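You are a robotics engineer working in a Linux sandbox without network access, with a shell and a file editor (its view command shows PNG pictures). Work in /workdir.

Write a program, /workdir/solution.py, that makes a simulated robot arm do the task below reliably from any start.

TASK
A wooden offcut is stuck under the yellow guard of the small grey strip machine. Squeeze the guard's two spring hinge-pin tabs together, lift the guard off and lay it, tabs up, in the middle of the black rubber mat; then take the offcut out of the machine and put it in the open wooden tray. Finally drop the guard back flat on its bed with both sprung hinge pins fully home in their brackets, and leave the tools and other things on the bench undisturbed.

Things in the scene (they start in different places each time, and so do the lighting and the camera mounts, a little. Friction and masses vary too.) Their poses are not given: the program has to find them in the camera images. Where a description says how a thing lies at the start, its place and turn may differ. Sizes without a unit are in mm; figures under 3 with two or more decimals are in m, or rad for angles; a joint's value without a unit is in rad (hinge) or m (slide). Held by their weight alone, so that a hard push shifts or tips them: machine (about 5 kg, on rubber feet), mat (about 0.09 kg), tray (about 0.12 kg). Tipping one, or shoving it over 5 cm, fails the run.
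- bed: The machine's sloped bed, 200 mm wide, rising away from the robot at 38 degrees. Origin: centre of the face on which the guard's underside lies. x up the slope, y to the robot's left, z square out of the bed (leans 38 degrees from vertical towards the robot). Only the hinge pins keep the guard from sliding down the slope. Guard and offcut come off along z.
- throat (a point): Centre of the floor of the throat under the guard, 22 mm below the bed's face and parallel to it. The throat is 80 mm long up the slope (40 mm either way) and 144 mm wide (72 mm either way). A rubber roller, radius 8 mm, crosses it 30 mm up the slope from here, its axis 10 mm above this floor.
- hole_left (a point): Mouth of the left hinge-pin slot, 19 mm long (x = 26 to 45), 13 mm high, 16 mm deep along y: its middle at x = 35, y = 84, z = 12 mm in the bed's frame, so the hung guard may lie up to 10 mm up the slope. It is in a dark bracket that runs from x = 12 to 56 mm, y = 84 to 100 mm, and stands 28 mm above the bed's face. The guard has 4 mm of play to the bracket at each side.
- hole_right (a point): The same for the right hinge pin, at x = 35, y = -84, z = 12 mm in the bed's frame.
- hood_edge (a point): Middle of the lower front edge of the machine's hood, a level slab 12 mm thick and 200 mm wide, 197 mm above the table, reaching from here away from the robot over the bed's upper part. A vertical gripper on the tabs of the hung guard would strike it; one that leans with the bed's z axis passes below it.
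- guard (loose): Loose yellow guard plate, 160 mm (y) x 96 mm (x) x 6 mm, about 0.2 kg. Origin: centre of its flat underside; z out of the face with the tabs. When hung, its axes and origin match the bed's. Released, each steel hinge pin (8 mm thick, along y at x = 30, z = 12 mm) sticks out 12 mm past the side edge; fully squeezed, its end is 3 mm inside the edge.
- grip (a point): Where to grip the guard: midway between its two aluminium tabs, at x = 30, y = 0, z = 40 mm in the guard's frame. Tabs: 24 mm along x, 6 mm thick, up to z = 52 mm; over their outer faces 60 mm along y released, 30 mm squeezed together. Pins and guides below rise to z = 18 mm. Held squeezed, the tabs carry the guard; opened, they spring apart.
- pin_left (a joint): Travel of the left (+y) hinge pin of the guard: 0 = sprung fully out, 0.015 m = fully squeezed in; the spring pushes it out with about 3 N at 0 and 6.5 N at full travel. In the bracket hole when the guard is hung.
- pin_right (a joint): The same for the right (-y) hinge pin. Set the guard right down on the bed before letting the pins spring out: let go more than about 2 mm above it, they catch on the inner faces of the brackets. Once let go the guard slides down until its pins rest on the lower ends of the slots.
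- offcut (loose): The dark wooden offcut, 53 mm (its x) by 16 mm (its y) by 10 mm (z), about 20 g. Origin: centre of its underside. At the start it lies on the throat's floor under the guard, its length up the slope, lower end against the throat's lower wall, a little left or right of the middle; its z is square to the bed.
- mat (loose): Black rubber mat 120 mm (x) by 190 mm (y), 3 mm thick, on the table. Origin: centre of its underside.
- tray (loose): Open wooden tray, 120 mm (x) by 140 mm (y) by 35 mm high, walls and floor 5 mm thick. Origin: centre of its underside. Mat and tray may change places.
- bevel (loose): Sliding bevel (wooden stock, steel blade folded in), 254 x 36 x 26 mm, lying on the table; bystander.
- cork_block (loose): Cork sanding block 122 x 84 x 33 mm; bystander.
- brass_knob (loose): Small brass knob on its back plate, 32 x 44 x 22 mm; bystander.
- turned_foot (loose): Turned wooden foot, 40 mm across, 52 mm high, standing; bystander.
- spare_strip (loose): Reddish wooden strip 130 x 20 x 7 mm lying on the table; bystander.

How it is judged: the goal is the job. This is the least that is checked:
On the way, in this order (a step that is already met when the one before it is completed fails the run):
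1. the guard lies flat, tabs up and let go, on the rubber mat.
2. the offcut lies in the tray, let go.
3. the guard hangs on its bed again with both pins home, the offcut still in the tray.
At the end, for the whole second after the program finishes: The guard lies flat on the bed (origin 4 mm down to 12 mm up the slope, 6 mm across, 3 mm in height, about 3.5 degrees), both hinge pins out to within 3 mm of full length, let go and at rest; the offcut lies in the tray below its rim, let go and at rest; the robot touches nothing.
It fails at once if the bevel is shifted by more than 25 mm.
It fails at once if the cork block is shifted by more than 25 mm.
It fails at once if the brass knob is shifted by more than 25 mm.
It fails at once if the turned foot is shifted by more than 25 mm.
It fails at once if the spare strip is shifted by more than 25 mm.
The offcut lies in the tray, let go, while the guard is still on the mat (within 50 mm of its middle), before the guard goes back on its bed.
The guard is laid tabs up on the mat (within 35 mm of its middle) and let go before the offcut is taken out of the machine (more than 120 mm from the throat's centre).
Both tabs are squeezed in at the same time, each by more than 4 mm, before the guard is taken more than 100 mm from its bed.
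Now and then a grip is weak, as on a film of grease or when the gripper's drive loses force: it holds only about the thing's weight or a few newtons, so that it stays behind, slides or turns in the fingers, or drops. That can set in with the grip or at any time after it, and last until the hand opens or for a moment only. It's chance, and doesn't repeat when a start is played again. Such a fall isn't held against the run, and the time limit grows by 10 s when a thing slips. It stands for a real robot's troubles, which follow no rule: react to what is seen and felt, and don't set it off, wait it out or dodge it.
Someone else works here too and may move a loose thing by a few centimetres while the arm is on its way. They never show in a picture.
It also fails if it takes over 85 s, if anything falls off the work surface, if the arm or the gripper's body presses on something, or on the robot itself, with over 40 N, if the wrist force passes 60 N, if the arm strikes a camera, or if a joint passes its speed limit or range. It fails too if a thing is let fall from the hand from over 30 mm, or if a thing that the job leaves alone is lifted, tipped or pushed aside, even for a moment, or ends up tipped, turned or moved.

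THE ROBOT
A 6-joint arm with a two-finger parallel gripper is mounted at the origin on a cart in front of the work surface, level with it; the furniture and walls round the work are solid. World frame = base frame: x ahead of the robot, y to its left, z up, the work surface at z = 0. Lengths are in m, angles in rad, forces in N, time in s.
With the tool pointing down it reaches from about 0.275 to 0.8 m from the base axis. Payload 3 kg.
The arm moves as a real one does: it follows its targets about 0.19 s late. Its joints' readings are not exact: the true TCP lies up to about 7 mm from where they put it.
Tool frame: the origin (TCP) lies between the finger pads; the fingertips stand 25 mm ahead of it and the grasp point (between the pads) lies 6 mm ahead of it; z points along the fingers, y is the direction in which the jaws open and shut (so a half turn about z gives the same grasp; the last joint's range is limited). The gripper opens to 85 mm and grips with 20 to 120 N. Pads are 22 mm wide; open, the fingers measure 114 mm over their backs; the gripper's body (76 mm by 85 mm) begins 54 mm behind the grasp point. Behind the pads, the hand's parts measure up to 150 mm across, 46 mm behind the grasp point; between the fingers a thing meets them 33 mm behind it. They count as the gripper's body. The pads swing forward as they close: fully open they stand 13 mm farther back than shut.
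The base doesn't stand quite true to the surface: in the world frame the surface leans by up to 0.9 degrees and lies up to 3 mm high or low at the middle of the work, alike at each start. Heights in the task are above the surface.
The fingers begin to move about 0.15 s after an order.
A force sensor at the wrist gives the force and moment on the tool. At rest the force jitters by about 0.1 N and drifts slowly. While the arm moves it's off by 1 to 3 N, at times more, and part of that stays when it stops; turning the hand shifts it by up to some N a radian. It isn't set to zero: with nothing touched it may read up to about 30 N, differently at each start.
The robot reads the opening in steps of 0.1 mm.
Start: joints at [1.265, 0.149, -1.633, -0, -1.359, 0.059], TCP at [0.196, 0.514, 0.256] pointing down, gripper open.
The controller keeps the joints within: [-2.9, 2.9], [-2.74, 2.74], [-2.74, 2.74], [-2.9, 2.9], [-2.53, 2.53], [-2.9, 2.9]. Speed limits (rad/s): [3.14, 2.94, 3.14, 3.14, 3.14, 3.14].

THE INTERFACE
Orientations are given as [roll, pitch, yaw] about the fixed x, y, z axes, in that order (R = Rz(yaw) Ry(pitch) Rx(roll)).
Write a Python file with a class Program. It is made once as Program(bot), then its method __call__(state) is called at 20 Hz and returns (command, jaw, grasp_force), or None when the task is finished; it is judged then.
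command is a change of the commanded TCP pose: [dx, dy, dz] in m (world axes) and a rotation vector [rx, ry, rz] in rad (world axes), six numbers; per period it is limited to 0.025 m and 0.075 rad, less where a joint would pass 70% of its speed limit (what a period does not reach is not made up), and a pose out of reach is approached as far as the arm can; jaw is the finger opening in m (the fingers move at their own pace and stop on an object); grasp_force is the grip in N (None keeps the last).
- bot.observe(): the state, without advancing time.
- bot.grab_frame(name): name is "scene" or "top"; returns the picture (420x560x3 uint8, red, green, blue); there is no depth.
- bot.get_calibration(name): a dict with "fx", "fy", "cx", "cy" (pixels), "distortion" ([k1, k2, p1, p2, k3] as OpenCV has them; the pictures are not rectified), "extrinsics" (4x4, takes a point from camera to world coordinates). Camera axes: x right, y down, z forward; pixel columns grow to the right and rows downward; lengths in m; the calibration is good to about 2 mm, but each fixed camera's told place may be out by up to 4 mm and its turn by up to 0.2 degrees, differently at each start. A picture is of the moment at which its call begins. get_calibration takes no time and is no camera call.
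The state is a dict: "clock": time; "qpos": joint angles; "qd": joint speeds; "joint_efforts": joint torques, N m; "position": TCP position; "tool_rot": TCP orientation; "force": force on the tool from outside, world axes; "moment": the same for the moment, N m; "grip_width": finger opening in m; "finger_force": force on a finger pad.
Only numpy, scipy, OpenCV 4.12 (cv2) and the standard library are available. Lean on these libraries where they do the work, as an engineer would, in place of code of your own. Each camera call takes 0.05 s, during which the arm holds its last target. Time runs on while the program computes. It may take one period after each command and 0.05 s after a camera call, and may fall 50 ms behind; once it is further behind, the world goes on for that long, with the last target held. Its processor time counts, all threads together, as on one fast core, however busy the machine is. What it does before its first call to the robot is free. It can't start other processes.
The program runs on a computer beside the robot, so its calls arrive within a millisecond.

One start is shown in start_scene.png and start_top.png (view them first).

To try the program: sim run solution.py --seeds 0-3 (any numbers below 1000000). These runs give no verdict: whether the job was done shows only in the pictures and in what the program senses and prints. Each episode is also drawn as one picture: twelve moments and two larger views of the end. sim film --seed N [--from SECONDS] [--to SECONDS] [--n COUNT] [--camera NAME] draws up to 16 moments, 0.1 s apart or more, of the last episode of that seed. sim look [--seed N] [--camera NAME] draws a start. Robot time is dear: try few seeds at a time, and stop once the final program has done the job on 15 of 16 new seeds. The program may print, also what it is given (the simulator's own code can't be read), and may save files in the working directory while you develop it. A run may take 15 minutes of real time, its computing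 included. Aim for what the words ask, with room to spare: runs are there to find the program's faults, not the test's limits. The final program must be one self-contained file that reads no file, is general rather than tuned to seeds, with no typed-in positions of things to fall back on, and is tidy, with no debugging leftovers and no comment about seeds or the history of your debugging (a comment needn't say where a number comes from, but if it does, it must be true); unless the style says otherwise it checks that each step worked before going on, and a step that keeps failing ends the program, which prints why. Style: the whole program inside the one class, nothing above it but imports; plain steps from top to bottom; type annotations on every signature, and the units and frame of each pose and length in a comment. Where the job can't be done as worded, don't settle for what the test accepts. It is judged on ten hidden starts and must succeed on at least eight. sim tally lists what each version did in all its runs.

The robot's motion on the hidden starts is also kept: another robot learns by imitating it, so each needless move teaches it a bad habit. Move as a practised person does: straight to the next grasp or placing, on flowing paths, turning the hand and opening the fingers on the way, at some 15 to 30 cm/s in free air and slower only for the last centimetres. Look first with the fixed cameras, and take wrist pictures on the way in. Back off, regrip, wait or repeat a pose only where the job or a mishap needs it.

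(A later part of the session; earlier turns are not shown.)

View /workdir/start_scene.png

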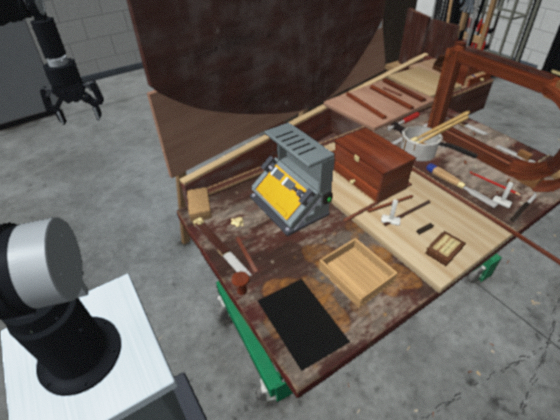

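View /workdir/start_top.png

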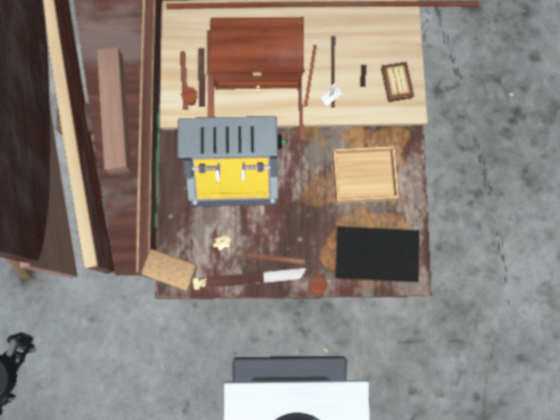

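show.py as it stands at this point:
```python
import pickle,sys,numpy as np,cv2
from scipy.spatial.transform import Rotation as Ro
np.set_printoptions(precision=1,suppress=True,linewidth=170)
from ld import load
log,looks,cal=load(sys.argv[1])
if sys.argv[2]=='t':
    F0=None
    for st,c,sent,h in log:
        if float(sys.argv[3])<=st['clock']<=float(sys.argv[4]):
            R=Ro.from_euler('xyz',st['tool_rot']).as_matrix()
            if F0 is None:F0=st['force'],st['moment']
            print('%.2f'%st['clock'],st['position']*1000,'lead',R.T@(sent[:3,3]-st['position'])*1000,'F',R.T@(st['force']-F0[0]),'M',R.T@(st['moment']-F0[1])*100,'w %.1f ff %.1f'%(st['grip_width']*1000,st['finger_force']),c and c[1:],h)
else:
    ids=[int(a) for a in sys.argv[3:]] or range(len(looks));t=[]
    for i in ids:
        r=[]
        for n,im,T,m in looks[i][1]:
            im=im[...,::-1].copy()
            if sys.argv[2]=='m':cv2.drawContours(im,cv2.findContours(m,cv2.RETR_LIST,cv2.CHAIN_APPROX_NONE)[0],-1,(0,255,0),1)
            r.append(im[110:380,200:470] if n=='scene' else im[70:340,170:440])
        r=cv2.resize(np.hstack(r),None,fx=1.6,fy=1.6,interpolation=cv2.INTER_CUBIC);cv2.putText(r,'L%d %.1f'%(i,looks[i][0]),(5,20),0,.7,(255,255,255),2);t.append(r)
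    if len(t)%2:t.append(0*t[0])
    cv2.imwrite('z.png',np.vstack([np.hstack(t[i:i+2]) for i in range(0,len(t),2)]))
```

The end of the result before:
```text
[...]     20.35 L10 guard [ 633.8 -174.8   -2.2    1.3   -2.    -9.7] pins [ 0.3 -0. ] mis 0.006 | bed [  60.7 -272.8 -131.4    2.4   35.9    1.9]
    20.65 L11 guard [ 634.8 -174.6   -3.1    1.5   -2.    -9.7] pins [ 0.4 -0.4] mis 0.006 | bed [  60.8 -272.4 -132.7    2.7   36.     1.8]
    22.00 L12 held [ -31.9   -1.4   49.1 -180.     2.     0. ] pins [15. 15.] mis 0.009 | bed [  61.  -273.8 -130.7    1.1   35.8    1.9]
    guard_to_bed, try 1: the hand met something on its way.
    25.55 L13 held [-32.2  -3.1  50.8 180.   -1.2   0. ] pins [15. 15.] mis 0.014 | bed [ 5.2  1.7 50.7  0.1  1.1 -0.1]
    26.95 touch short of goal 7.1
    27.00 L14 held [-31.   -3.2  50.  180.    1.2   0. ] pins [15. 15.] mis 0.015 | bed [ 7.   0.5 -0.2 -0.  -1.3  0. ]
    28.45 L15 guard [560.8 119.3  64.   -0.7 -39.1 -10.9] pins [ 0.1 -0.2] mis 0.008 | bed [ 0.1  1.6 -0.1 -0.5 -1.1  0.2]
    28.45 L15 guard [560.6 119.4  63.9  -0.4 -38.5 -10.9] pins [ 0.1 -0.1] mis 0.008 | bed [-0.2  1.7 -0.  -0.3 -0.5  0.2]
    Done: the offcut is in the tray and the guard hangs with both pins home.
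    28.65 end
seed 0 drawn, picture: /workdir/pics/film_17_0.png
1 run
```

```bash
cd /workdir; python3 show.py 3 t 7.4 9.0 | cut -c1-150; echo; python3 show.py 3 t 12.6 14.6| cut -c1-150; echo; python3 show.py 3 t 18.2 19.2| cut -c1-150; echo;  python3 show.py 3 t 21.4 22.8| cut -c1-150; echo; python3 show.py 3 t 26.3 27.9| cut -c1-150; python3 show.py 3 m 6 7 10 11 13 14 15 16
```

View /workdir/z.png

```text
7.40 [ 663.5 -182.9   57.3] lead [-0.2  0.5  3.4] F [0. 0. 0.] M [0. 0. 0.] w 28.8 ff 19.9 (0.015, 20.0) guard
7.45 [ 663.5 -182.9   56.7] lead [-0.1  0.5  3.3] F [ 0.  -0.1  0.5] M [-0.1 -0.8  0.2] w 28.8 ff 19.9 (0.015, 20.0) guard
7.50 [ 663.5 -182.9   56. ] lead [-0.1  0.5  3.3] F [0.2 0.  0.3] M [ 0.3  0.1 -0.4] w 28.8 ff 19.9 (0.015, 20.0) guard
7.55 [ 663.5 -182.9   55.4] lead [-0.1  0.5  3.3] F [ 0.4 -0.3  0.4] M [ 1.  -0.8 -0. ] w 28.8 ff 19.9 (0.015, 20.0) guard
7.60 [ 663.5 -182.9   54.8] lead [-0.1  0.5  3.3] F [ 0.2 -0.2  0.6] M [ 1.3  0.1 -0.4] w 28.8 ff 19.9 (0.015, 20.0) guard
7.65 [ 663.4 -182.9   54.2] lead [-0.1  0.5  3.3] F [0.  0.  0.5] M [ 1.5 -0.4 -0.7] w 28.8 ff 19.9 (0.015, 20.0) guard
7.70 [ 663.4 -182.9   53.6] lead [-0.   0.5  3.2] F [ 0.1 -0.4  0.6] M [ 2.4 -0.1 -1.1] w 28.8 ff 19.9 (0.015, 20.0) guard
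7.75 [ 663.4 -182.9   53. ] lead [-0.1  0.5  3.2] F [-0.1 -0.3  0.4] M [ 1.5 -1.3 -0.1] w 28.8 ff 19.9 (0.015, 20.0) guard
7.80 [ 663.4 -182.9   52.4] lead [-0.   0.5  3.2] F [ 0.3 -0.6  0.4] M [ 2.4 -0.4 -0.8] w 28.8 ff 19.9 (0.015, 20.0) guard
7.85 [ 663.4 -182.9   51.8] lead [-0.1  0.5  3.2] F [ 0.4 -0.2  0.2] M [ 1.7 -0.7 -0.2] w 28.8 ff 19.9 (0.015, 20.0) guard
7.90 [ 663.4 -182.9   51.2] lead [-0.1  0.5  3.2] F [ 0.1 -0.5  0.1] M [1.3 0.1 0.3] w 28.8 ff 19.9 (0.015, 20.0) guard
7.95 [ 663.4 -182.9   50.6] lead [-0.   0.5  3.2] F [ 0.  -0.2  0.2] M [ 0.6 -0.7 -0.3] w 28.8 ff 19.9 (0.015, 20.0) guard
8.00 [ 663.4 -182.9   50. ] lead [-0.   0.5  3.2] F [ 0.  -0.2 -0.3] M [ 2.3 -1.3 -1. ] w 28.8 ff 20.0 (0.015, 20.0) guard
8.05 [ 663.6 -182.9   49.5] lead [-0.2  0.5  3.3] F [ 0.2 -1.6 -2. ] M [ 8.7 -7.6  0.9] w 28.8 ff 20.5 (0.015, 20.0) guard
8.10 [ 663.6 -182.9   49.3] lead [ 0. -0.  0.] F [ -0.8  -2.5 -12.5] M [ 24.2 -35.9   3.2] w 28.8 ff 21.9 (0.015, 20.0) guard
8.15 [ 663.7 -182.9   49.3] lead [-0.  0. -0.] F [ -2.2  -2.5 -14.8] M [ 26.1 -59.1   2.6] w 28.8 ff 22.2 (0.015, 20.0) guard
8.20 [ 663.7 -182.9   49.3] lead [-0. -0. -0.] F [ -2.5  -2.5 -15.2] M [ 26.7 -67.7   2.8] w 28.8 ff 22.2 (0.015, 20.0) guard
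8.25 [ 663.7 -182.9   49.3] lead [-0.  -0.   0.4] F [ -2.5  -2.4 -15.3] M [ 26.3 -67.5   3.1] w 28.8 ff 22.2 (0.037, 20.0) None
8.40 [ 663.7 -182.9   49.3] lead [-0.  -0.   0.8] F [ -2.6  -2.4 -15.1] M [ 25.  -67.5   3.2] w 28.8 ff 22.2 (0.037, 20.0) None
8.45 [ 663.7 -182.9   49.2] lead [-0.  -0.   1.3] F [ -2.5  -2.6 -15.3] M [ 26.3 -67.3   3.3] w 28.8 ff 22.2 (0.037, 20.0) None
8.50 [ 663.7 -182.9   49.3] lead [-0.  0.  2.] F [ -2.5  -2.6 -15.2] M [ 26.  -67.2   3.7] w 28.8 ff 22.2 (0.037, 20.0) None
8.55 [ 663.6 -182.9   49.1] lead [ 0.1 -0.   2.7] F [-0.1  0.2 -1.4] M [ -6.2 -13.    2.2] w 34.7 ff 5.9 (0.037, 20.0) None
8.60 [ 663.6 -183.    48.8] lead [ 0.1 -0.1  3.1] F [-0.1  0.4 -0.5] M [ -8.4 -15.4   2.3] w 37.0 ff 5.6 (0.08, 20.0) None
8.65 [ 663.6 -182.9   48.6] lead [-0.  -0.   3.4] F [-0.5  0.5 -1. ] M [-11.8 -21.5   2.6] w 37.0 ff 5.6 (0.08, 20.0) None
8.70 [ 663.7 -182.9   48.4] lead [-0.1 -0.   3.7] F [-1.7  0.  -6.1] M [-11.6 -44.2   2.7] w 37.0 ff 5.6 (0.08, 20.0) None
8.75 [ 663.8 -183.    48.2] lead [-0.2 -0.1  3.7] F [ -1.2  -0.3 -11.9] M [ -5.6 -35.8  -3.3] w 37.0 ff 5.6 (0.08, 20.0) None
8.80 [ 663.9 -183.    47.6] lead [-0.2 -0.   3.3] F [ 0.7 -0.  -1.2] M [-13.1   0.4  -3.2] w 42.9 ff 5.0 (0.08, 20.0) None
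8.85 [ 664.  -183.    46.8] lead [-0.4 -0.1  2.5] F [-0.8 -0.   0. ] M [ -4.7 -11.7   1.1] w 50.2 ff 4.1 (0.08, 20.0) None
8.90 [ 664.1 -183.    46. ] lead [-0.5 -0.1  1.7] F [-0.1  0.3  0.2] M [-3.5 -5.7 -1.2] w 57.7 ff 3.2 (0.08, 20.0) None
8.95 [ 663.9 -183.    45.3] lead [-0.2 -0.  -0.2] F [-0.7  0.4 -1.8] M [ 1.6 -6.6 -1. ] w 64.8 ff 0.0 (0.08, 20.0) None
9.00 [ 663.6 -182.9   44.9] lead [ 0.  -0.  -3.1] F [-0.2  0.5 -2.2] M [-0.  -6.6 -0.1] w 71.8 ff 0.0 (0.08, 20.0) None

12.60 [553.2 116.4  70.6] lead [0.  0.2 3.6] F [0. 0. 0.] M [0. 0. 0.] w 42.0 ff 0.0 (0.042, 20.0) None
12.65 [553.6 116.4  70. ] lead [0.  0.2 3.5] F [-0.1  0.3 -0. ] M [-0.8 -0.4 -0.5] w 42.0 ff 0.0 (0.042, 20.0) None
12.70 [553.9 116.3  69.5] lead [0.1 0.2 3.4] F [-0.2  0.9  0.1] M [-0.8 -1.  -0.5] w 42.0 ff 0.0 (0.042, 20.0) None
12.75 [554.3 116.2  68.9] lead [0.1 0.2 3.4] F [-0.3  0.7 -0.3] M [-0.2 -0.6 -0.6] w 42.0 ff 0.0 (0.042, 20.0) None
12.80 [554.6 116.2  68.4] lead [0.1 0.2 3.3] F [-0.3  0.2  0.1] M [-0.5 -0.5 -0.4] w 42.0 ff 0.0 (0.042, 20.0) None
12.85 [555.  116.1  67.9] lead [0.2 0.2 3.3] F [-0.3  0.5 -0. ] M [-0.6 -0.1 -0.6] w 42.0 ff 0.0 (0.042, 20.0) None
12.90 [555.4 116.   67.4] lead [0.2 0.2 3.2] F [-0.2  0.6  0.2] M [-0.9 -0.6  0.4] w 42.0 ff 0.0 (0.042, 20.0) None
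12.95 [555.7 116.   66.9] lead [0.2 0.2 3.2] F [ 0.1  0.9 -0.1] M [-1.7  0.1  0.3] w 42.0 ff 0.0 (0.042, 20.0) None
13.00 [556.1 115.9  66.4] lead [0.2 0.2 3.2] F [0.2 0.9 0.1] M [-1.8 -0.5  0.1] w 42.0 ff 0.0 (0.042, 20.0) None
13.05 [556.5 115.8  65.9] lead [0.2 0.2 3.2] F [0.2 0.8 0.1] M [-0.7 -0.1  0.2] w 42.0 ff 0.0 (0.042, 20.0) None
13.10 [556.8 115.7  65.4] lead [0.2 0.2 3.2] F [-0.1  0.2  0.3] M [-0.3 -0.1  0.1] w 42.0 ff 0.0 (0.042, 20.0) None
13.15 [557.2 115.7  65. ] lead [0.2 0.2 3.2] F [0.2 0.6 0.2] M [-0.6 -0.5  0.1] w 42.0 ff 0.0 (0.042, 20.0) None
13.20 [557.5 115.6  64.5] lead [0.2 0.2 3.2] F [-0.3  0.7 -1.4] M [ 1.1 -3.5 -0.3] w 42.0 ff 0.6 (0.042, 20.0) None
13.25 [557.9 115.6  64.1] lead [-0.5  0.1 -3. ] F [ -3.2   2.2 -12.7] M [  1.9 -46.1  -6.4] w 42.0 ff 6.6 (0.042, 20.0) None
13.30 [558.2 115.6  63.9] lead [-0.6  0.2 -3.3] F [ -6.4   4.4 -25.2] M [  -3.  -101.3  -13.6] w 42.0 ff 13.2 (0.042, 20.0) None
13.35 [558.3 115.7  63.8] lead [-0.6  0.3 -3.4] F [ -8.    5.5 -28.6] M [ -15.2 -127.4  -16.6] w 42.0 ff 14.7 (0.042, 20.0) None
13.40 [558.3 115.6  63.8] lead [-0.6  0.3 -3.4] F [ -8.1   5.4 -28.7] M [ -13.4 -126.5  -17.2] w 42.0 ff 14.8 (0.0, 20.0) None
13.45 [558.3 115.7  63.8] lead [-0.6  0.3 -3.4] F [ -8.1   5.4 -28.7] M [ -13.8 -126.7  -16.8] w 42.0 ff 14.8 (0.0, 20.0) None
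13.50 [558.3 115.7  63.9] lead [-0.7  0.3 -3.3] F [ -9.8   5.6 -24.4] M [ -30.2 -159.3  -20.7] w 42.0 ff 12.8 (0.0, 20.0) None
13.55 [558.3 115.6  64.1] lead [-0.8  0.3 -3.2] F [-12.3   6.  -18.2] M [ -56.3 -213.4  -26.3] w 42.0 ff 9.9 (0.0, 20.0) None
13.60 [558.9 116.7  64.8] lead [-1.2  1.6 -2.7] F [-10.1 -24.  -24.6] M [ 398.1 -104.2  -20.2] w 36.4 ff 13.0 (0.0, 20.0) None
13.65 [559.5 117.   65.7] lead [-2.   2.1 -2.2] F [ -9.3  -7.6 -43.3] M [ 338.7 -160.6  -21.3] w 29.1 ff 23.3 (0.0, 20.0) None
13.70 [559.8 117.5  66.5] lead [-2.6  2.9 -2.6] F [ -1.7 -15.7 -23. ] M [63.9 -8.   5.4] w 21.6 ff 10.4 (0.0, 20.0) offcut
13.75 [559.9 117.   66.8] lead [-3.3  2.5 -4.5] F [ -5.   -0.2 -38.8] M [ 62.8 -97.2  -6.1] w 14.8 ff 29.3 (0.0, 20.0) offcut
13.80 [559.8 117.   66.9] lead [-3.8  2.6 -7.5] F [ -5.4  -2.1 -31.4] M [ 72.8 -81.6  -5.5] w 14.5 ff 26.5 (0.0, 20.0) offcut
13.85 [559.8 117.   67.1] lead [ -4.5   2.7 -11.4] F [ -8.6  -3.5 -21.5] M [  97.9 -138.5  -10.1] w 14.3 ff 23.0 (0.0, 20.0) offcut
13.90 [560.  116.9  67.9] lead [-0.  0. -1.] F [-2.7 -3.1 -4.3] M [ 76.8 -50.6  -8.2] w 12.8 ff 20.4 (0.0, 20.0) offcut
13.95 [559.8 116.   69.3] lead [-0.8 -0.7 -1.6] F [-0.8  0.5 -0.5] M [ 2.8 -2.7 -0.9] w 12.7 ff 18.8 (0.0, 20.0) offcut
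14.00 [559.1 115.2  70.9] lead [-1.3 -1.6 -3. ] F [-0.6  0.5 -1. ] M [-3.6 -4.3 -0.6] w 12.7 ff 18.9 (0.0, 20.0) offcut
14.05 [559.2 115.2  71.4] lead [-1.6 -1.5 -6.4] F [-0.6  0.3  0.3] M [-1.6 -5.5 -0.8] w 12.7 ff 19.0 (0.0, 20.0) offcut
14.10 [559.1 115.1  71.4] lead [ -1.6  -1.5 -11.3] F [-0.5  0.4  0.1] M [-1.9 -4.4 -0.6] w 11.9 ff 27.1 (0.0, 20.0) offcut
14.15 [559.2 115.2  71.7] lead [ -1.8  -1.4 -16.9] F [-1.4  0.1  0.8] M [ -4.7 -14.9  -0.8] w 11.9 ff 27.4 (0.0, 20.0) offcut
14.20 [558.8 115.7  73. ] lead [ -1.9  -1.  -21.4] F [-1.5  0.6  1. ] M [ -6.7 -25.2  -1.4] w 11.9 ff 27.8 (0.0, 20.0) offcut
14.25 [557.2 116.2  75.4] lead [ -1.5  -0.9 -24.4] F [-0.3  0.7  1.2] M [-1.1 -5.  -0.7] w 11.9 ff 27.2 (0.0, 20.0) offcut
14.30 [554.9 116.6  79. ] lead [ -1.2  -0.9 -26. ] F [-0.5  0.3  0.5] M [-3.1 -3.5 -0.5] w 11.9 ff 27.1 (0.0, 20.0) offcut
14.35 [552.4 117.3  83.6] lead [ -1.2  -0.7 -26.5] F [-0.3  0.5  0.8] M [-2.3 -3.2 -0.4] w 11.9 ff 27.1 (0.0, 20.0) offcut
14.40 [549.8 118.1  88.8] lead [ -1.2  -0.4 -26.5] F [0.5 1.7 0.9] M [-3.1 -2.1  0.2] w 11.9 ff 27.1 (0.0, 20.0) offcut
14.45 [547.2 119.   94.2] lead [ -1.3   0.1 -26.4] F [-0.8  0.4  0.7] M [-2.8 -3.6 -0.8] w 11.9 ff 27.1 (0.0, 20.0) offcut
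14.50 [544.5 119.9  99.5] lead [ -1.3   0.4 -26.2] F [-0.  -0.3 -0.3] M [-1.7 -3.3 -0.1] w 11.9 ff 27.1 (0.0, 20.0) offcut
14.55 [541.8 120.6 104.8] lead [ -1.4   0.6 -26.1] F [-0.2  0.5  0.8] M [-2.7 -4.3 -0.2] w 11.9 ff 27.1 (0.0, 20.0) offcut
14.60 [539.1 121.2 110. ] lead [ -1.4   0.7 -26.1] F [-0.5  0.4  0.3] M [-2.4 -3.1 -0.5] w 11.9 ff 27.1 (0.0, 20.0) offcut

18.20 [ 447.6 -198.3   33.1] lead [-1.6 -0.2  4.3] F [0. 0. 0.] M [0. 0. 0.] w 11.9 ff 27.0 (0.0, 20.0) offcut
18.25 [ 447.7 -198.3   32.6] lead [-1.7 -0.2  4.3] F [-0.3  0.  -0.2] M [ 0.2 -0.7  0.5] w 11.9 ff 26.9 (0.0, 20.0) offcut
18.30 [ 447.7 -198.4   32. ] lead [-1.8 -0.2  4.4] F [ 0.6 -0.2 -0.5] M [-0.6  0.2  0.5] w 11.9 ff 26.8 (0.0, 20.0) offcut
18.35 [ 447.8 -198.4   31.5] lead [-1.9 -0.3  4.4] F [ 0.3 -0.1 -0.5] M [-0.5 -1.   0.2] w 11.9 ff 26.7 (0.0, 20.0) offcut
18.40 [ 447.9 -198.4   30.9] lead [-1.9 -0.3  4.5] F [ 0.2 -0.2 -0.5] M [-1.4 -0.7  0.3] w 11.9 ff 26.6 (0.0, 20.0) offcut
18.45 [ 448.  -198.5   30.4] lead [-2.  -0.3  4.5] F [-0.1 -0.1 -0.6] M [0.3 0.4 0.8] w 11.9 ff 26.5 (0.0, 20.0) offcut
18.50 [ 447.9 -198.4   29.7] lead [-1.9 -0.3  4.5] F [ 0.1  0.  -0.5] M [-0.5  0.9  0.6] w 11.9 ff 26.4 (0.0, 20.0) offcut
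18.55 [ 447.4 -198.3   28.8] lead [-1.5 -0.1  4.2] F [-0.2 -0.3 -0.9] M [-0.3 -0.3  0.6] w 11.9 ff 26.2 (0.0, 20.0) offcut
18.60 [ 446.9 -198.1   27.9] lead [-0.9  0.   3.8] F [-0.4 -0.6 -0.4] M [-0.7 -0.5  0.7] w 11.9 ff 26.1 (0.0, 20.0) offcut
18.65 [ 446.7 -198.    27.2] lead [-0.7  0.1  3.7] F [ 0.1 -0.5 -2.3] M [-2.3  5.4 -0.5] w 11.9 ff 26.9 (0.0, 20.0) offcut
18.70 [ 446.7 -198.    26.6] lead [-0.7  0.1  3.6] F [ 0.3 -0.3 -2.9] M [0.2 2.3 0.2] w 11.9 ff 27.7 (0.0, 20.0) offcut
18.75 [ 446.7 -198.    26.1] lead [ 0.  0. -1.] F [-0.6 -0.4 -8.9] M [ -3.4 -11.8   0.2] w 11.9 ff 32.0 (0.0, 20.0) offcut
18.80 [ 446.9 -198.1   25.9] lead [-0.1 -0.  -1.2] F [ -1.7  -1.7 -27.6] M [  9.2 -33.6   0.8] w 11.9 ff 43.1 (0.0, 20.0) offcut
18.85 [ 447.  -198.3   25.9] lead [-0.2 -0.2 -1.1] F [ -0.5  -1.9 -25.5] M [ 17.9 -11.6   0.3] w 11.9 ff 42.5 (0.0, 20.0) offcut
18.90 [ 446.9 -198.3   25.9] lead [-0.2 -0.3 -1.2] F [  0.1  -1.6 -24.6] M [17.3 -3.7  0.9] w 11.9 ff 42.1 (0.04, 20.0) None
18.95 [ 446.9 -198.3   25.9] lead [-0.2 -0.3 -1.2] F [  0.5  -1.  -22.1] M [ 4.8  4.7 -0.3] w 12.2 ff 33.9 (0.04, 20.0) None
19.00 [ 446.9 -198.3   25.9] lead [-0.2 -0.3 -1.2] F [  0.5  -0.6 -21.5] M [ 0.6  5.9 -0.8] w 12.4 ff 30.6 (0.04, 20.0) None
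19.05 [ 446.9 -198.3   25.9] lead [-0.2 -0.3 -1.2] F [  0.7  -0.7 -21.4] M [0.7 6.6 0. ] w 12.4 ff 29.7 (0.04, 20.0) None
19.10 [ 446.8 -198.2   25.8] lead [-0.1 -0.2 -1.3] F [  0.3  -3.7 -13.1] M [56.   1.7  0.8] w 18.2 ff 6.5 (0.04, 20.0) None
19.15 [ 446.7 -198.2   25.7] lead [-0.  -0.2 -3.5] F [-0.2 -0.7 -1.1] M [ 9.4 -2.7  0.6] w 25.6 ff 0.5 (0.04, 20.0) None
19.20 [ 446.7 -198.2   25.7] lead [-0.  -0.2 -7.9] F [-0.2 -0.3 -0.2] M [-0.  -2.1 -0.3] w 33.2 ff 0.0 (0.04, 20.0) None

21.40 [ 664.8 -182.3   48.7] lead [-0.9 -0.   2.6] F [0. 0. 0.] M [0. 0. 0.] w 84.9 ff 0.0 (0.015, 20.0) None
21.45 [ 664.6 -182.2   47.9] lead [-0.7  0.   1.4] F [-0.   0.3 -0. ] M [-0.3 -1.3 -0.8] w 84.9 ff 0.0 (0.015, 20.0) None
21.50 [ 664.5 -182.2   47.6] lead [-0.6  0.   0.4] F [-0.1  0.2  0.2] M [ 0.1 -0.6 -0.4] w 84.9 ff 0.0 (0.015, 20.0) None
21.55 [ 664.5 -182.1   47.5] lead [-0.6  0.  -0.5] F [-0.3  0.1  0. ] M [ 0.5 -0.1  0.2] w 84.9 ff 0.0 (0.015, 20.0) None
21.60 [ 664.4 -182.1   47.4] lead [-0.5  0.  -1.4] F [0.2 0.3 0. ] M [-0.6 -0.6 -0.8] w 79.4 ff 0.0 (0.015, 20.0) None
21.65 [ 664.4 -182.1   47.4] lead [-0.4  0.  -2.3] F [0.  0.1 0.1] M [-0.7 -1.1 -0.4] w 72.7 ff 0.0 (0.015, 20.0) None
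21.70 [ 664.4 -182.1   47.4] lead [-0.5  0.  -2.9] F [-0.   0.3  0.2] M [-0.  -0.9  0.1] w 65.9 ff 0.0 (0.015, 20.0) None
21.75 [ 664.4 -182.2   47.5] lead [-0.5 -0.  -3.2] F [ 0.2 -1.3 -5.9] M [ 2.4 -0.2  2. ] w 58.6 ff 3.3 (0.015, 20.0) None
21.80 [ 664.4 -182.1   47.5] lead [-0.5  0.  -3.4] F [ 0.3  0.1 -8.1] M [-7.5  2.   1.1] w 51.1 ff 4.2 (0.015, 20.0) None
21.85 [ 664.5 -182.1   47.5] lead [-0.5  0.  -3.4] F [  0.6  -0.1 -10.1] M [-8.   4.8  0.7] w 43.5 ff 5.0 (0.015, 20.0) None
21.90 [ 664.5 -182.2   47.6] lead [-0.6  0.  -3.4] F [  0.4   0.2 -11.9] M [-12.4   5.    1.1] w 35.6 ff 5.9 (0.015, 20.0) None
21.95 [ 664.6 -182.5   47.8] lead [-0.7 -0.3 -6.1] F [  0.3   6.  -18.7] M [-135.3  -25.1   -3.3] w 28.9 ff 19.8 (0.015, 20.0) guard
22.10 [ 664.6 -182.4   47.7] lead [-0.7 -0.2 -9.2] F [  1.    8.4 -22.4] M [-178.4   12.9   -5.4] w 28.9 ff 20.9 (0.015, 20.0) guard
22.15 [ 664.6 -182.4   47.8] lead [ -0.7  -0.2 -13.1] F [  0.9   8.5 -21.8] M [-184.8   10.8   -6.1] w 28.9 ff 20.9 (0.015, 20.0) guard
22.20 [ 664.5 -182.3   48. ] lead [ -0.5  -0.2 -18. ] F [ 2.8  5.2 -7.1] M [-118.7   52.7   -4.6] w 28.9 ff 19.1 (0.015, 20.0) guard
22.25 [ 663.8 -182.    48.4] lead [-0.  0. -1.] F [1.1 1.  0.2] M [-22.6  34.4 -12. ] w 28.8 ff 19.7 (0.015, 20.0) guard
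22.30 [ 662.5 -181.7   49.5] lead [ 1.3  0.1 -1.9] F [ 0.3 -0.6  3. ] M [4.1 6.8 1. ] w 28.8 ff 20.0 (0.015, 20.0) guard
22.35 [ 661.6 -181.5   51.4] lead [ 2.3  0.2 -2.9] F [-0.9 -0.3  1.7] M [ 1.7 -3.3 -0.2] w 28.8 ff 20.0 (0.015, 20.0) guard
22.40 [ 661.6 -181.5   52.1] lead [ 2.2  0.1 -6.3] F [-0.1  0.3  1.6] M [-2.6  3.7 -0.5] w 28.8 ff 20.0 (0.015, 20.0) guard
22.45 [ 661.7 -181.5   52.1] lead [  2.1   0.1 -11.3] F [0.2 0.4 1.9] M [-2.7  6.8 -0.8] w 28.8 ff 20.0 (0.015, 20.0) guard
22.50 [ 661.6 -181.5   52.1] lead [  2.1   0.1 -17.3] F [0.2 0.3 2.4] M [-1.3  7.2 -0.3] w 28.8 ff 20.0 (0.015, 20.0) guard
22.55 [ 661.9 -181.6   52.8] lead [  1.8   0.1 -22.5] F [-0.2  0.6  3.3] M [-1.   3.8 -0. ] w 28.8 ff 20.0 (0.015, 20.0) guard
22.60 [ 662.5 -181.7   55.1] lead [  1.3   0.1 -26.3] F [-0.6  0.6  2.4] M [-2.1  9.6 -0.2] w 28.8 ff 20.0 (0.015, 20.0) guard
22.65 [ 662.2 -181.6   58.7] lead [  1.6   0.1 -28.7] F [-0.4  0.8  2.5] M [-2.6 10.2 -0.7] w 28.8 ff 20.0 (0.015, 20.0) guard
22.70 [ 661.3 -181.4   63.5] lead [  2.4   0.1 -29.9] F [-0.4  0.2  2.2] M [-1.6  2.   0.5] w 28.8 ff 20.0 (0.015, 20.0) guard
22.75 [ 661.3 -181.4   69.5] lead [  2.4   0.1 -29.8] F [-0.9  0.2  1.9] M [-0.8  1.5 -0. ] w 28.8 ff 20.0 (0.015, 20.0) guard
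22.80 [ 662.  -181.6   76.3] lead [  1.7   0.1 -29.1] F [-0.4  0.3  2.9] M [-0.1  4.7 -0. ] w 28.8 ff 20.0 (0.015, 20.0) guard

26.30 [553.  115.9 133.4] lead [-0.1 -0.1  5.8] F [0. 0. 0.] M [0. 0. 0.] w 28.8 ff 19.9 (0.015, 20.0) guard
26.35 [554.  115.7 132. ] lead [-0.1 -0.1  4.6] F [ 0.4  0.7 -0.3] M [0.1 1.2 0.7] w 28.8 ff 19.9 (0.015, 20.0) guard
26.40 [554.8 115.5 131. ] lead [-0.1 -0.1  3.8] F [ 0.6  0.9 -0.4] M [ 0.2 -0.3  0.6] w 28.8 ff 19.9 (0.015, 20.0) guard
26.45 [555.4 115.4 130.2] lead [-0.1 -0.   3.5] F [ 0.3  0.6 -0.7] M [0.4 0.4 1.2] w 28.8 ff 20.0 (0.015, 20.0) guard
26.50 [556.  115.4 129.7] lead [-0.2  0.   3.3] F [ 0.3  0.3 -1. ] M [-0.2  0.3  1. ] w 28.8 ff 20.0 (0.015, 20.0) guard
26.55 [556.5 115.4 129.3] lead [-0.4  0.1  3.3] F [ 0.1  0.3 -0.6] M [0.1 0.4 1.6] w 28.8 ff 20.0 (0.015, 20.0) guard
26.60 [556.9 115.3 128.9] lead [-0.5  0.2  3.3] F [ 0.2  0.4 -1.2] M [-0.2 -0.2  0.5] w 28.8 ff 20.0 (0.015, 20.0) guard
26.65 [557.3 115.3 128.4] lead [-0.5  0.2  3.3] F [ 0.2  0.2 -0.8] M [0.5 0.2 1.1] w 28.8 ff 20.0 (0.015, 20.0) guard
26.70 [557.7 115.3 128. ] lead [-0.5  0.3  3.3] F [-0.1  0.1 -0.8] M [ 0.2 -0.2  1.1] w 28.8 ff 20.0 (0.015, 20.0) guard
26.75 [558.  115.2 127.5] lead [-0.5  0.3  3.3] F [ 0.1  0.7 -0.6] M [-0.7  0.5  1.4] w 28.8 ff 20.0 (0.015, 20.0) guard
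26.80 [558.4 115.2 127. ] lead [0. 0. 0.] F [ 0.  -0.  -3.7] M [-7.5  0.4  1.5] w 28.8 ff 20.5 (0.015, 20.0) guard
26.85 [558.8 115.2 126.7] lead [-0.1  0.1 -0.5] F [ -3.4   1.4 -20.5] M [-41.9 -57.    0.8] w 28.8 ff 22.8 (0.015, 20.0) guard
26.90 [559.  115.2 126.6] lead [-0.2  0.1 -0.7] F [ -5.7   3.1 -29.7] M [ -73.  -111.4    0.7] w 28.8 ff 23.9 (0.015, 20.0) guard
26.95 [559.  115.2 126.7] lead [-0.3  0.1 -0.2] F [ -5.9   3.1 -28.8] M [ -73.5 -117.4    0. ] w 28.8 ff 23.7 (0.037, 20.0) None
27.10 [559.  115.2 126.7] lead [-0.3  0.2  0.2] F [ -5.9   3.  -28.8] M [ -72.6 -116.9    0.4] w 28.8 ff 23.7 (0.037, 20.0) None
27.15 [559.  115.2 126.6] lead [-0.2  0.1  0.7] F [ -5.9   3.  -28.8] M [ -72.5 -117.2    0.5] w 28.8 ff 23.7 (0.037, 20.0) None
27.20 [559.  115.2 126.7] lead [-0.3  0.1  1.4] F [ -5.9   3.1 -28.8] M [ -72.1 -116.9    0.4] w 28.8 ff 23.7 (0.037, 20.0) None
27.25 [559.1 115.2 126.6] lead [-0. -0.  0.] F [ 0.5  0.5 -2. ] M [-10.9   6.3   1.4] w 34.7 ff 5.9 (0.08, 20.0) None
27.30 [559.1 115.2 126.6] lead [ 0. -0. -0.] F [ 0.4  0.5 -0.6] M [-4.6  6.3  1.6] w 37.0 ff 5.6 (0.08, 20.0) None
27.35 [559.2 115.2 126.7] lead [-0.1  0.   0. ] F [ 0.3  0.3 -0.7] M [-3.7  4.   2.2] w 37.0 ff 5.6 (0.08, 20.0) None
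27.40 [559.3 115.2 126.8] lead [-0.3  0.   0. ] F [ 0.6  0.4 -0.9] M [-1.6  3.1  1.1] w 37.0 ff 5.6 (0.08, 20.0) None
27.45 [559.3 115.2 126.8] lead [-0.3  0.   0. ] F [ 0.6  0.4 -1.1] M [-0.8  5.6  1. ] w 42.9 ff 4.9 (0.08, 20.0) None
27.50 [559.3 115.1 126.8] lead [-0.3  0.   0. ] F [0.6 0.3 0.7] M [-19.7   3.8   0.3] w 50.2 ff 3.9 (0.08, 20.0) None
27.55 [559.2 115.2 126.8] lead [-0.2  0.   0. ] F [0.3 0.4 3. ] M [-8.7  2.3  0.7] w 57.7 ff 2.9 (0.08, 20.0) None
27.60 [559.3 115.2 126.9] lead [-0.3  0.1 -1.2] F [ 1.5  0.1 -2.7] M [ 1.8 24.6  1.1] w 64.8 ff 0.0 (0.08, 20.0) None
27.65 [559.4 115.2 127. ] lead [-0.5  0.1 -3.7] F [ 1.6  0.5 -2.5] M [-0.6 26.4  0.9] w 71.8 ff 0.0 (0.08, 20.0) None
27.70 [559.5 115.3 127.1] lead [-0.6  0.2 -7.4] F [ 1.7  0.4 -2.6] M [ 0.1 27.   1.1] w 78.5 ff 0.0 (0.08, 20.0) None
27.75 [559.5 115.3 127.1] lead [ -0.6   0.2 -12.4] F [ 1.6  0.3 -2.5] M [ 0.4 26.3  1.2] w 80.0 ff 0.0 (0.08, 20.0) None
27.80 [559.5 115.3 127.3] lead [ -0.7   0.2 -19.2] F [ 1.4 -0.1 -2.1] M [ 0.1 23.5  1.3] w 80.0 ff 0.0 (0.08, 20.0) None
27.85 [559.4 115.2 128.8] lead [ -1.6   0.  -27. ] F [ 1.3  0.6 -2.3] M [ 0.1 27.   0.5] w 80.0 ff 0.0 (0.08, 20.0) None
27.90 [558.5 114.8 132.2] lead [ -2.9  -0.4 -33.6] F [ 2.5  0.8 -0.9] M [ 1.7 28.6  1. ] w 80.0 ff 0.0 (0.08, 20.0) None
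```

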